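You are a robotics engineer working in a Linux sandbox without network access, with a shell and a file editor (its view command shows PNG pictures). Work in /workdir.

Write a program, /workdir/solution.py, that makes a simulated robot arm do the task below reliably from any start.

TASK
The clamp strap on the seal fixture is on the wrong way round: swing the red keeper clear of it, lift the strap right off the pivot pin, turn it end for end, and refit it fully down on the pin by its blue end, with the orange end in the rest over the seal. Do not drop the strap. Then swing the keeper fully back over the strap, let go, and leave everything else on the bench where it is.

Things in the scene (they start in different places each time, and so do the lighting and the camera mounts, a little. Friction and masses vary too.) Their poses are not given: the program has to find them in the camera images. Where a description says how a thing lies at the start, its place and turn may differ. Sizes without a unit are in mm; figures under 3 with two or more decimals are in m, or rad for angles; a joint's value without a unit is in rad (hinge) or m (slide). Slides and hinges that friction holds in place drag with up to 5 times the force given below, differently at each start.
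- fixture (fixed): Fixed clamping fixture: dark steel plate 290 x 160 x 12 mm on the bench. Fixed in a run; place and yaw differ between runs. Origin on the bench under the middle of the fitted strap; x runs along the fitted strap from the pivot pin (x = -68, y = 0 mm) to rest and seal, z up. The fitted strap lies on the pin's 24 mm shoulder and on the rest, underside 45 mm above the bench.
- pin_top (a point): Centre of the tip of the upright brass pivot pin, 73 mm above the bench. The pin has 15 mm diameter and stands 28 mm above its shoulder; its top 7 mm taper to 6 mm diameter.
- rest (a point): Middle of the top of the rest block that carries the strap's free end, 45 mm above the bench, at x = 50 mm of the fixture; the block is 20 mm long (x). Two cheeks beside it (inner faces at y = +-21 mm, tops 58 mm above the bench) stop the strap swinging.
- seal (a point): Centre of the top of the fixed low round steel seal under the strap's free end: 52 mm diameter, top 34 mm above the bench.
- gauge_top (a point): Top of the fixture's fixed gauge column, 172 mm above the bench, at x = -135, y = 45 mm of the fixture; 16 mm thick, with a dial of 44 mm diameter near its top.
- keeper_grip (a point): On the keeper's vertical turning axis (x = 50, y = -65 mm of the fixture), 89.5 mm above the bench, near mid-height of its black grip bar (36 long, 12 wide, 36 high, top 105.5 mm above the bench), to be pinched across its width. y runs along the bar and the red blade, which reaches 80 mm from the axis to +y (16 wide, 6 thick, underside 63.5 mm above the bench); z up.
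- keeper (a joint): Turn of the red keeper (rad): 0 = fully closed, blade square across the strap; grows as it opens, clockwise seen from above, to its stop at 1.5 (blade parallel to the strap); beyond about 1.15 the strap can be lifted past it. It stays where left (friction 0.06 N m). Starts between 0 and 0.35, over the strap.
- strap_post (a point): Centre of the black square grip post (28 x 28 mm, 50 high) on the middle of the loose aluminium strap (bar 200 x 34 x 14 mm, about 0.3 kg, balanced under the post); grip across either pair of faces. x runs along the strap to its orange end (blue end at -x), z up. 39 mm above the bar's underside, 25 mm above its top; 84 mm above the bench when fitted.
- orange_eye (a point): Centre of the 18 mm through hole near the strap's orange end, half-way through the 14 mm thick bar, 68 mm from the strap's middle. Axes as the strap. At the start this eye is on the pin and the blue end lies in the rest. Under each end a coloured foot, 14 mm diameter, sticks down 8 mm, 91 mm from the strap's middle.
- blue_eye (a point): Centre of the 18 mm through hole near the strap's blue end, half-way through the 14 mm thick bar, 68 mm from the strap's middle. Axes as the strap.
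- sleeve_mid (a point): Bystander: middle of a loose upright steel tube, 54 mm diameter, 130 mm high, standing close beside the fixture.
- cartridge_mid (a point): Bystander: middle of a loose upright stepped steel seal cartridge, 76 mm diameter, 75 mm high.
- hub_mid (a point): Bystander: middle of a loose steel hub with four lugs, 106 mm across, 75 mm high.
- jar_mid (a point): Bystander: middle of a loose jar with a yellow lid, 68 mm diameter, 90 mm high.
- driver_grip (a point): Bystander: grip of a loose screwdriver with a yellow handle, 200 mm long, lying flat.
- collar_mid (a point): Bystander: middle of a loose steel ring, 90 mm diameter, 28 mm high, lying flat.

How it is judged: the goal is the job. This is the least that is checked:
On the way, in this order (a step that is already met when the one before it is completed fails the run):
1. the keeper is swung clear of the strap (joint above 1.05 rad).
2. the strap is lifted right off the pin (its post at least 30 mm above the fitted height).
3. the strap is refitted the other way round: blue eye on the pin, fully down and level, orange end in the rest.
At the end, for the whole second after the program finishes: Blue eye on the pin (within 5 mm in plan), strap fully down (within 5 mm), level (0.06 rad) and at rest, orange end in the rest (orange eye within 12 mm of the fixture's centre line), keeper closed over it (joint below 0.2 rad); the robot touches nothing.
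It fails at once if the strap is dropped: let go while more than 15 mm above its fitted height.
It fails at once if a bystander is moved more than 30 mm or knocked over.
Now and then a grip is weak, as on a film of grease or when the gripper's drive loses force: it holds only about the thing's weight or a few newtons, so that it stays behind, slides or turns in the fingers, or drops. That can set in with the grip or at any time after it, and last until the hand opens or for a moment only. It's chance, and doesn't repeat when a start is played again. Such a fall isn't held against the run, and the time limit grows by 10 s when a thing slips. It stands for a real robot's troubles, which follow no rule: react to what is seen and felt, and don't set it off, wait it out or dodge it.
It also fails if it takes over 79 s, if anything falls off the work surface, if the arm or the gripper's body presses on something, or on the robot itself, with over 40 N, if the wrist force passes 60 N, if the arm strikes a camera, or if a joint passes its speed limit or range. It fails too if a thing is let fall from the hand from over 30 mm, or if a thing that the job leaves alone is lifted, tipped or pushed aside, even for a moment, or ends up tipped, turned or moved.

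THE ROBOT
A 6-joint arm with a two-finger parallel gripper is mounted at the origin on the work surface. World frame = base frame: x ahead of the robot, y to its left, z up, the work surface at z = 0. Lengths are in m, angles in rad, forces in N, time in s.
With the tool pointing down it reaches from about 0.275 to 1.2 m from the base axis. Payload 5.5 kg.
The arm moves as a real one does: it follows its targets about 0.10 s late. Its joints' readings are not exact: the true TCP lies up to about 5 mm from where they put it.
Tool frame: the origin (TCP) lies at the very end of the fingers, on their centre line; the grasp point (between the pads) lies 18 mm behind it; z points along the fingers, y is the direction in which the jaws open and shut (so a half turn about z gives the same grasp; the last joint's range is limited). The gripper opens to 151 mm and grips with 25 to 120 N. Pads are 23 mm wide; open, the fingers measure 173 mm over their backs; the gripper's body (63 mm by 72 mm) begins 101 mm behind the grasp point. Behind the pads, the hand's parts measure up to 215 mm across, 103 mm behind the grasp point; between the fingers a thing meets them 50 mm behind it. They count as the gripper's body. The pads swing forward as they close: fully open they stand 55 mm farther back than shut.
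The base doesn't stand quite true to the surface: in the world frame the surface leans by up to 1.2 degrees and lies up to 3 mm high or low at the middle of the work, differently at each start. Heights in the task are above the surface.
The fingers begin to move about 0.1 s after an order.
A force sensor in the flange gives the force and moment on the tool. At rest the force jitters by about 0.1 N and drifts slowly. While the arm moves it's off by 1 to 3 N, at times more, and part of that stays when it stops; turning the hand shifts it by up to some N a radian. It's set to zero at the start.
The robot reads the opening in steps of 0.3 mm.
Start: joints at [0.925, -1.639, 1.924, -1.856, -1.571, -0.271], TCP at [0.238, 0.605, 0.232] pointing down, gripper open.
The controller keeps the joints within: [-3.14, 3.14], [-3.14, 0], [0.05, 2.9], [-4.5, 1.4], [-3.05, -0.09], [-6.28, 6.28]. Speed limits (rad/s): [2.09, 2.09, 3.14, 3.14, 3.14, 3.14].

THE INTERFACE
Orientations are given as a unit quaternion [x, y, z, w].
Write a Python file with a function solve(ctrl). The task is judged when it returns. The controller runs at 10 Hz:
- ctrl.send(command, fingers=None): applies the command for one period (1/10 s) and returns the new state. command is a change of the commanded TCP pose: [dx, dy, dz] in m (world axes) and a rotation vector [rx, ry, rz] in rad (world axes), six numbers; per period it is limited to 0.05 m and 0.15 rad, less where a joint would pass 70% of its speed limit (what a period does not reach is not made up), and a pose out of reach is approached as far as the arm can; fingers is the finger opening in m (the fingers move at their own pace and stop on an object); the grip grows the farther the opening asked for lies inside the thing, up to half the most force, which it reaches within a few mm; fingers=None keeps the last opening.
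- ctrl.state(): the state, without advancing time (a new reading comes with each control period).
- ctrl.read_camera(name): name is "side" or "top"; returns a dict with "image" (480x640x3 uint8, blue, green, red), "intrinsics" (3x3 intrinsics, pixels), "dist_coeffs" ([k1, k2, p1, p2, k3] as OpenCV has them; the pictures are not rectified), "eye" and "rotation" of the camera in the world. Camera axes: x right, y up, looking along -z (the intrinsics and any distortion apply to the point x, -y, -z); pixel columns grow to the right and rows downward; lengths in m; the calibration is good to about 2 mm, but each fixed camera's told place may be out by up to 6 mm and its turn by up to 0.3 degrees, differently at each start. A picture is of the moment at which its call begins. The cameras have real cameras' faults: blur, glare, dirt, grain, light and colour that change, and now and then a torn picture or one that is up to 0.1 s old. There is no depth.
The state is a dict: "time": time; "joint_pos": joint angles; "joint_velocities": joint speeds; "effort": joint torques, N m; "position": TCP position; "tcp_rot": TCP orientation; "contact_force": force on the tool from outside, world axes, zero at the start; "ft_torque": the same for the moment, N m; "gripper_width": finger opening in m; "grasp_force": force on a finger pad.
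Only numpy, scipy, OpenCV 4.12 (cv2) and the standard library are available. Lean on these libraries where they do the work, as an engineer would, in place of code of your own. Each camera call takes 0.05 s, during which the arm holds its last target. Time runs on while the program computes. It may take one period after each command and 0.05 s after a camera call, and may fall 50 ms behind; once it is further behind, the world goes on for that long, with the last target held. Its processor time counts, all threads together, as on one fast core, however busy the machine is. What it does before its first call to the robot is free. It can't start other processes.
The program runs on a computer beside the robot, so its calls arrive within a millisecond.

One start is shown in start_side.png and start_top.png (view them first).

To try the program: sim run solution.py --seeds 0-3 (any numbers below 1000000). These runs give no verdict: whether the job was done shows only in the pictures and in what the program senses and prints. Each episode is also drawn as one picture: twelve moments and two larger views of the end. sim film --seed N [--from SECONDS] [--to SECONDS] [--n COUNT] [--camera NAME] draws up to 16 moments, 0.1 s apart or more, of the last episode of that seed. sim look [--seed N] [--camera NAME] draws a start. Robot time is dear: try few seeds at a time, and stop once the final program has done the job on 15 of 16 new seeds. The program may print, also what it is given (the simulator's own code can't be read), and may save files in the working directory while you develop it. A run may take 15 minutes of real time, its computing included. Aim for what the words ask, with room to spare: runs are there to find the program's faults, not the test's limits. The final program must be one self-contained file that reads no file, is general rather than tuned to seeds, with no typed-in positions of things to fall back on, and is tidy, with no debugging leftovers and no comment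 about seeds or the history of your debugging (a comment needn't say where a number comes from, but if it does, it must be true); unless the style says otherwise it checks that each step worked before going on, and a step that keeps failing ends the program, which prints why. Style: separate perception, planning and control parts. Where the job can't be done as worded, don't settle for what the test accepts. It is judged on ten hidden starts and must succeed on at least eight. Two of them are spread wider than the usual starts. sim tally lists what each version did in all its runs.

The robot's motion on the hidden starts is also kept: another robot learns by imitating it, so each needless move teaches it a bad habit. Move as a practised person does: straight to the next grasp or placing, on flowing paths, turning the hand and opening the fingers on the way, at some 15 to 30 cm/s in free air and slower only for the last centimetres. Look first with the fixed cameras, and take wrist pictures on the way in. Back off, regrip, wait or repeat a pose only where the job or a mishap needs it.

View /workdir/start_side.png

View /workdir/start_top.png

```bash
cd /workdir; ls -la; sim --help; sim run --help; sim look --help; sim film --help; nproc; python3 -V
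```

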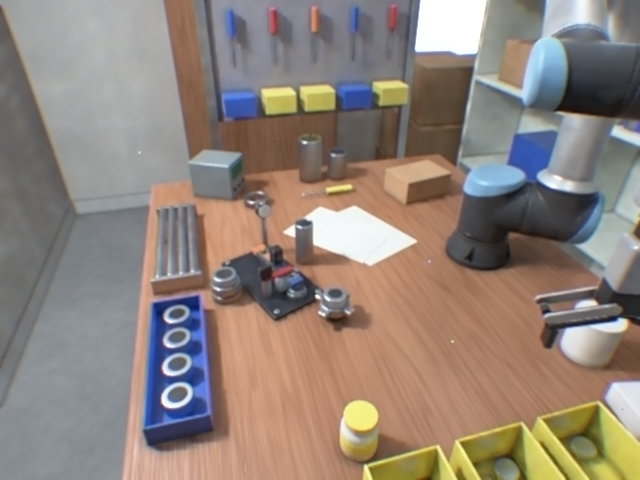

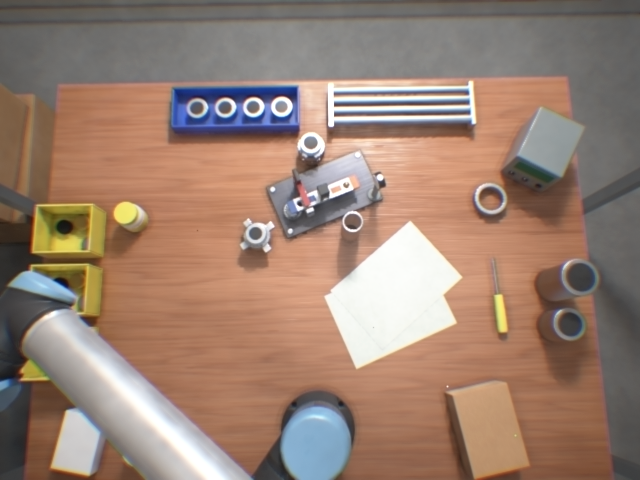

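```text
total 668
drwxr-xr-x  3 agent agent   4096 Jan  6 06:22 .
drwxr-xr-x 23 root  root    4096 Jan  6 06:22 ..
drwxr-xr-x  2 agent agent   4096 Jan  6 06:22 pics
-rw-r--r--  1 agent agent 351508 Jan  1  1970 start_side.png
-rw-r--r--  1 agent agent 317184 Jan  1  1970 start_top.png
usage: sim [-h] {run,look,film,tally} ...

positional arguments:
  {run,look,film,tally}

options:
  -h, --help            show this help message and exit
usage: sim run [-h] [--seeds SEEDS] [--film] program

positional arguments:
  program

options:
  -h, --help     show this help message and exit
  --seeds SEEDS
  --film
usage: sim look [-h] [--seed SEED] [--camera CAMERA]

options:
  -h, --help       show this help message and exit
  --seed SEED
  --camera CAMERA
usage: sim film [-h] [--seed SEED] [--from START] [--to STOP] [--n N]
                [--camera CAMERA]

options:
  -h, --help       show this help message and exit
  --seed SEED
  --from START
  --to STOP
  --n N
  --camera CAMERA
4
Python 3.13.15
```

```bash
cd /workdir; mkdir -p dev data; cat > dev/grab.py <<'E'
import numpy as np, pickle, time, os
def solve(ctrl):
    s=ctrl.state(); print(s)
    out={'top':[], 'side':[]}
    for i in range(4):
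        for c in out: out[c].append(ctrl.read_camera(c))
    for c in out: print({k:v for k,v in out[c][0].items() if k!='image'})
    n=len(os.listdir('/workdir/data'))
    pickle.dump(out,open('/workdir/data/g%d_%d.pkl'%(n,time.time()*1000%1e6),'wb'))
    print(ctrl.state()['time'])
E
sim run dev/grab.py --seeds 0-1; ls data pics; sim look --seed 2; python3 -c "import matplotlib"
```

```text
seed 0: ran (1.7 s)
  peaks (forces smoothed over 0.04 s; joint_speed as a share of its limit): {'wrist_N': 0.03, 'joint_speed': 0.0}
  printed:
    {'time': 0.0, 'joint_pos': array([ 0.92499831, -1.63870067,  1.92420298, -1.85629955, -1.57080108,
           -0.27100404]), 'joint_velocities': array([ 0.00151789, -0.00078906, -0.0027819 , -0.00114488, -0.00231434,
           -0.00014504]), 'effort': array([ 1.76319248e-02, -4.14917314e+01, -4.69672768e+01, -4.51262558e+00,
           -4.14092105e-02,  1.24295309e-02]), 'position': array([0.23796737, 0.60488833, 0.23200925]), 'tcp_rot': array([8.26462588e-01, 5.62991644e-01, 1.19687488e-06, 2.10152918e-06]), 'contact_force': array([0., 0., 0.]), 'ft_torque': array([-5.17477183e-05, -7.28106928e-04,  4.40439453e-04]), 'grasp_force': 0.0, 'gripper_width': 0.150895}
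    {'intrinsics': array([[530.62,   0.  , 319.5 ],
           [  0.  , 530.62, 239.5 ],
           [  0.  ,   0.  ,   1.  ]]), 'dist_coeffs': array([0., 0., 0., 0., 0.]), 'eye': array([ 0.19177931, -0.02452673,  1.44017858]), 'rotation': array([-0.08009728,  0.0724233 ,  0.71125122, -0.69459412])}
    {'intrinsics': array([[439.52,   0.  , 319.5 ],
           [  0.  , 439.52, 239.5 ],
           [  0.  ,   0.  ,   1.  ]]), 'dist_coeffs': array([-0.05,  0.06,  0.  ,  0.  ,  0.  ]), 'eye': array([0.75505623, 0.9173489 , 0.73007299]), 'rotation': array([0.07479292, 0.47827289, 0.86769485, 0.11298983])}
    0.4
seed 1: ran (1.7 s)
  peaks (forces smoothed over 0.04 s; joint_speed as a share of its limit): {'wrist_N': 0.05, 'joint_speed': 0.0}
  printed:
    {'time': 0.0, 'joint_pos': array([ 0.92500032, -1.63869887,  1.92420028, -1.85630151, -1.57080035,
           -0.2709992 ]), 'joint_velocities': array([-0.000645  ,  0.00049565, -0.00277399,  0.00044315,  0.00281551,
            0.00254758]), 'effort': array([-8.74957565e-01, -3.99101104e+01, -4.72594425e+01, -4.56937451e+00,
           -2.49284383e-02,  2.91287429e-02]), 'position': array([0.23796736, 0.60489089, 0.23201016]), 'tcp_rot': array([8.26463384e-01, 5.62990475e-01, 2.43141669e-06, 1.29796141e-06]), 'contact_force': array([0., 0., 0.]), 'ft_torque': array([0.00843917, 0.00562579, 0.00317997]), 'grasp_force': 0.0, 'gripper_width': 0.150895}
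    {'intrinsics': array([[530.62,   0.  , 319.5 ],
           [  0.  , 530.62, 239.5 ],
           [  0.  ,   0.  ,   1.  ]]), 'dist_coeffs': array([0., 0., 0., 0., 0.]), 'eye': array([0.19797957, 0.00367982, 1.46327647]), 'rotation': array([-0.07434453,  0.07142253,  0.71641095, -0.69001961])}
    {'intrinsics': array([[439.52,   0.  , 319.5 ],
           [  0.  , 439.52, 239.5 ],
           [  0.  ,   0.  ,   1.  ]]), 'dist_coeffs': array([-0.05,  0.06,  0.  ,  0.  ,  0.  ]), 'eye': array([0.76644332, 0.94054813, 0.72573372]), 'rotation': array([0.07090561, 0.48231875, 0.86332774, 0.13040792])}
    0.4
2 run
data:
g0_585057.pkl
g1_585979.pkl

pics:
picture: /workdir/pics/look_1.png
Traceback (most recent call last):
  File "<string>", line 1, in <module>
    import matplotlib
ModuleNotFoundError: No module named 'matplotlib'
```

```bash
cd /workdir; cat > dev/grab.py <<'E'
import numpy as np, pickle, time, os
def solve(ctrl):
    out={'top':[], 'side':[]}
    for i in range(4):
        for c in out: out[c].append(ctrl.read_camera(c))
    pickle.dump(out,open('/workdir/data/t%d.pkl'%(time.time()*1000),'wb'))
E
mv data/g0* data/s0.pkl; mv data/g1* data/s1.pkl
for s in $(seq 2 15); do sim run dev/grab.py --seeds $s >/dev/null; mv data/t*.pkl data/s$s.pkl; done
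cat > dev/mont.py <<'E'
import pickle,cv2,numpy as np
for c in ('top','side'):
    ims=[pickle.load(open(f'data/s{s}.pkl','rb'))[c][0]['image'] for s in range(16)]
    ims=[i[60:360,120:520] if c=='top' else i[130:430,100:500] for i in ims]
    cv2.imwrite(f'pics/m_{c}.png',np.vstack([np.hstack(ims[i*4:i*4+4]) for i in range(4)]))
E
python3 dev/mont.py
```

View /workdir/pics/m_top.png

View /workdir/pics/m_side.png

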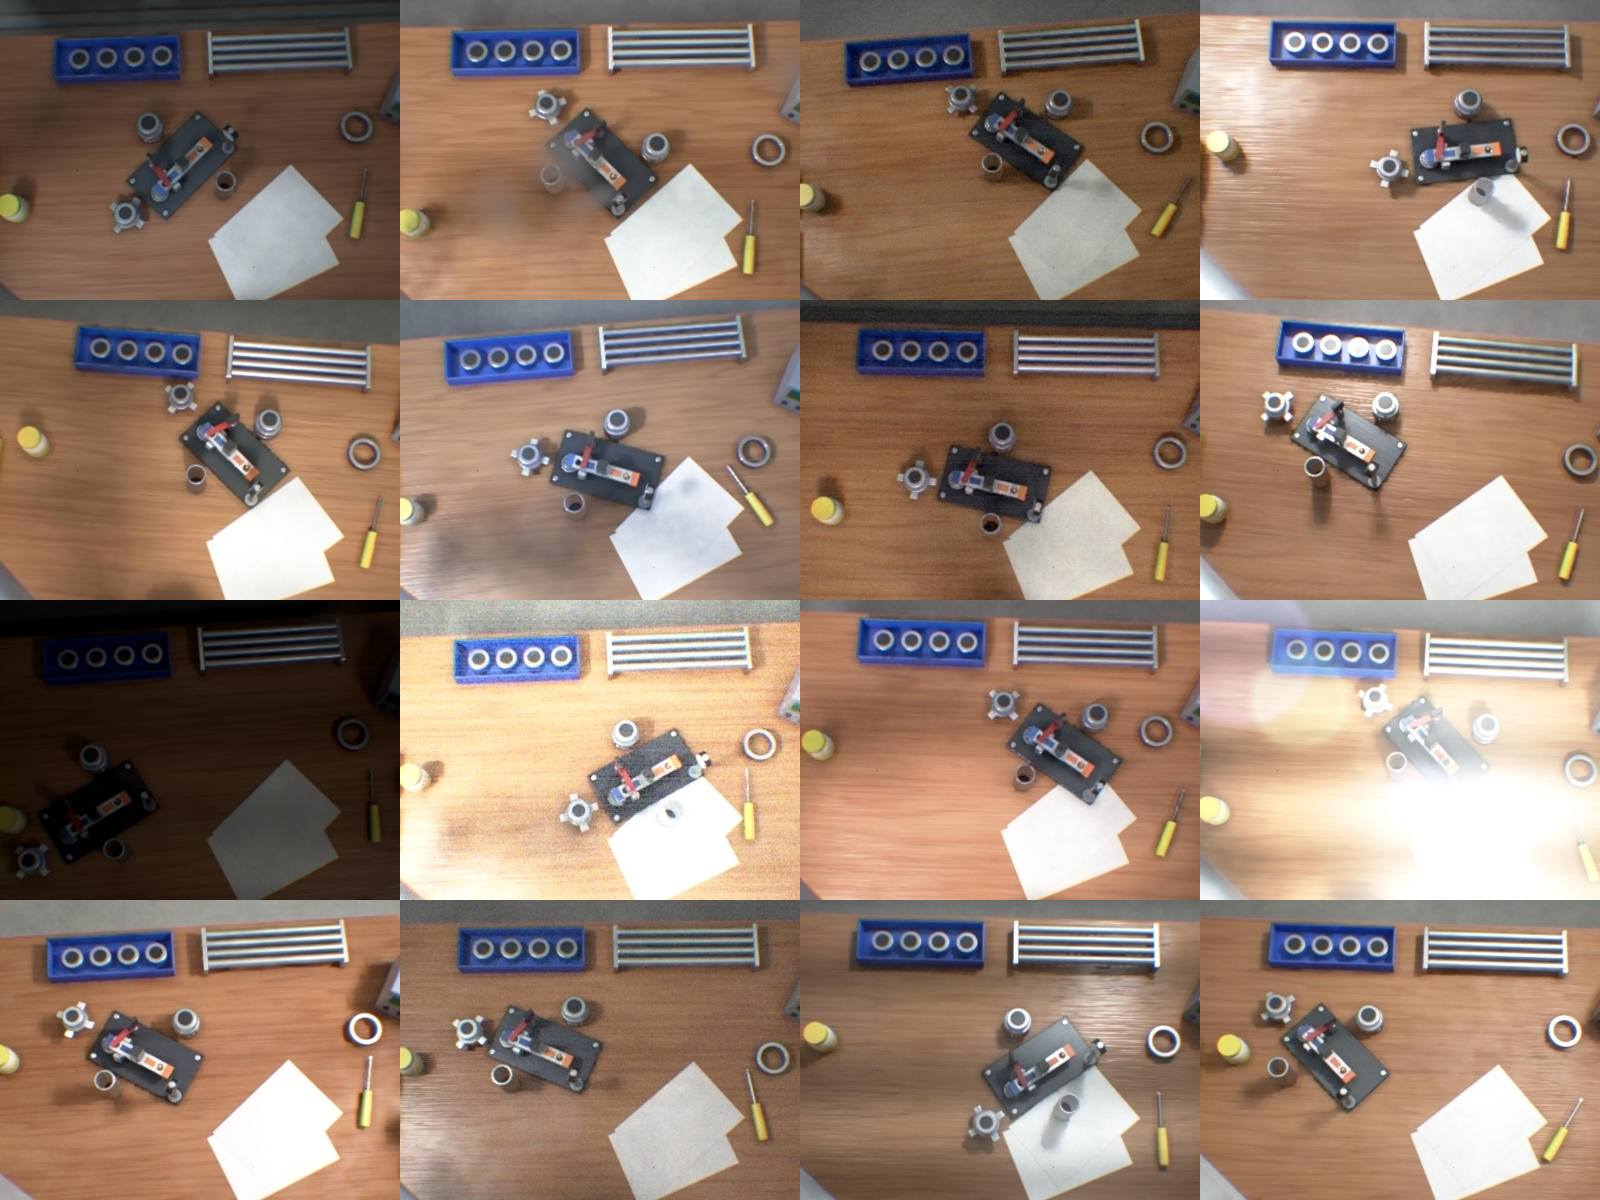

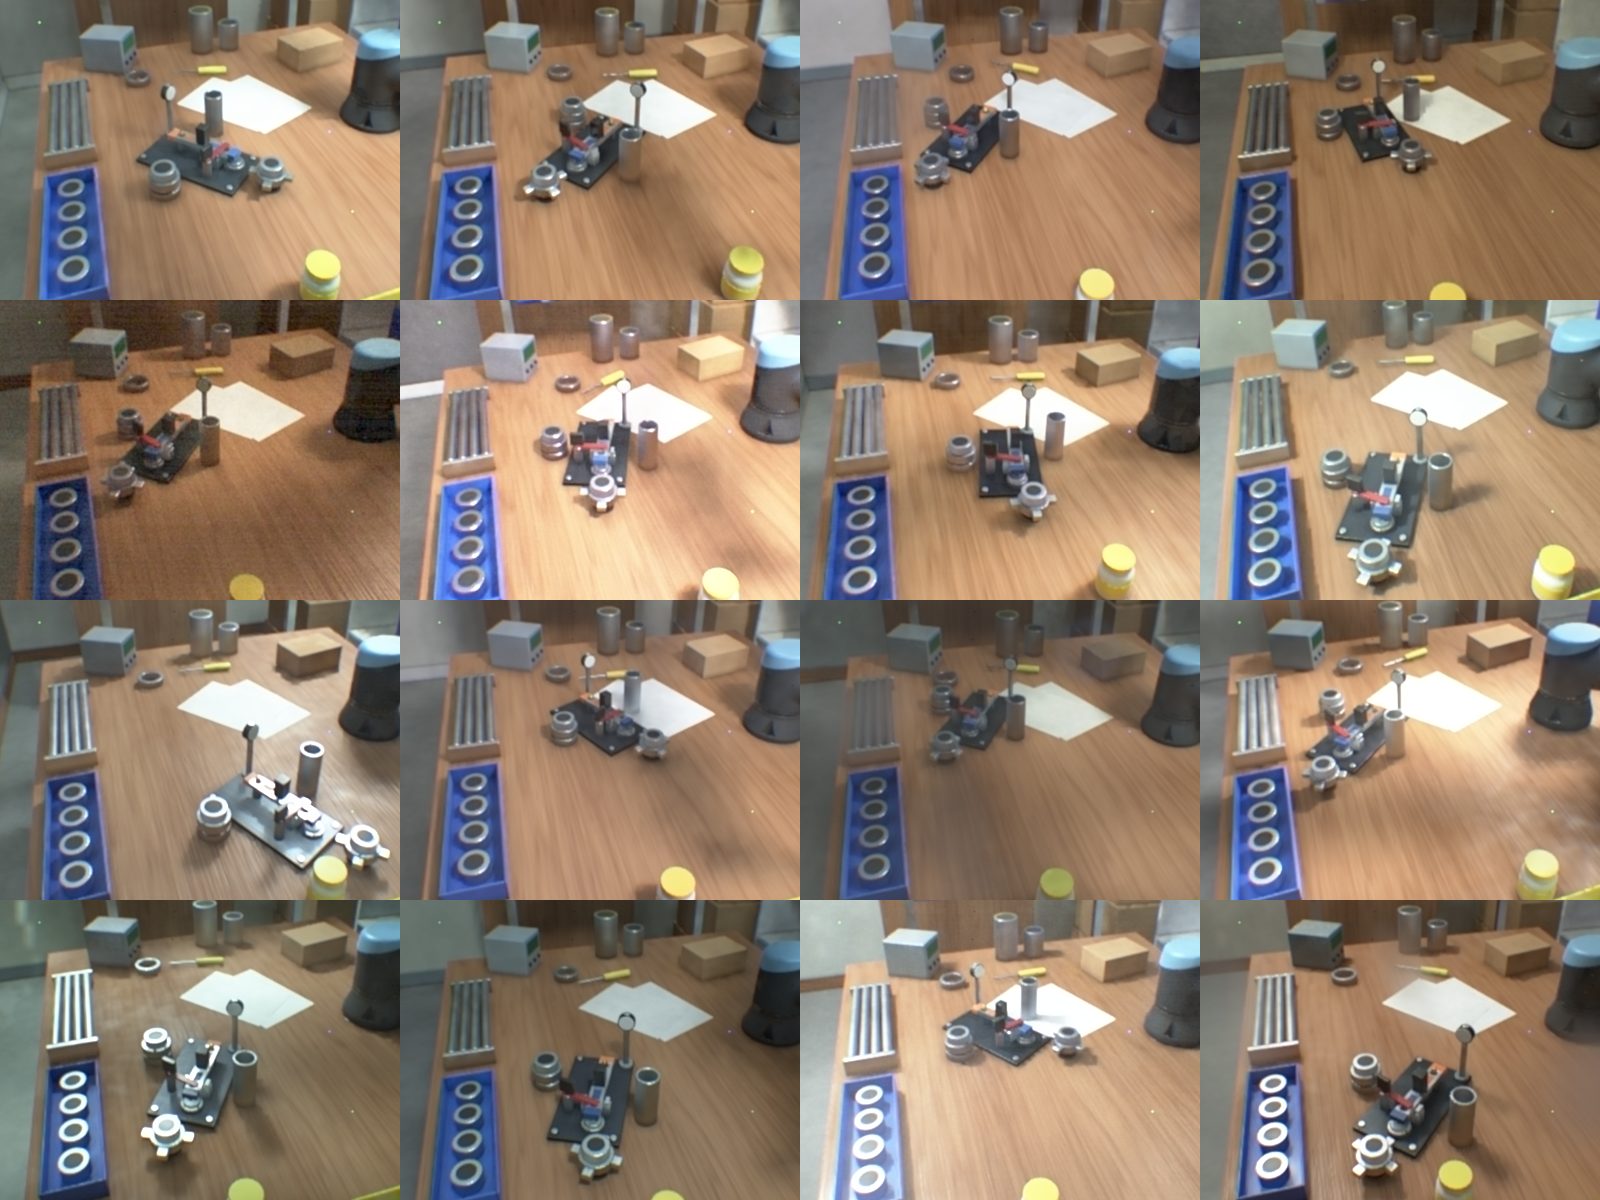

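```bash
cd /workdir; cat > dev/zoom.py <<'E'
import pickle,cv2,numpy as np
def avg(s,c): return np.mean([p['image'] for p in pickle.load(open(f'data/s{s}.pkl','rb'))[c]],0).astype(np.uint8)
def z(s,c,x,y):
    x+= 120 if c=='top' else 100; y+=60 if c=='top' else 130
    return cv2.resize(avg(s,c)[y-65:y+65,x-80:x+80],None,fx=5,fy=5,interpolation=cv2.INTER_CUBIC)
cv2.imwrite('pics/z.png',np.vstack([np.hstack([z(3,'top',265,152),z(12,'top',145,155)]),np.hstack([z(8,'side',275,205),z(15,'side',215,185)]),np.hstack([z(0,'side',200,145),z(7,'side',185,185)])]))
E
python3 dev/zoom.py
```

View /workdir/pics/z.png

View /workdir/pics/look_1.png

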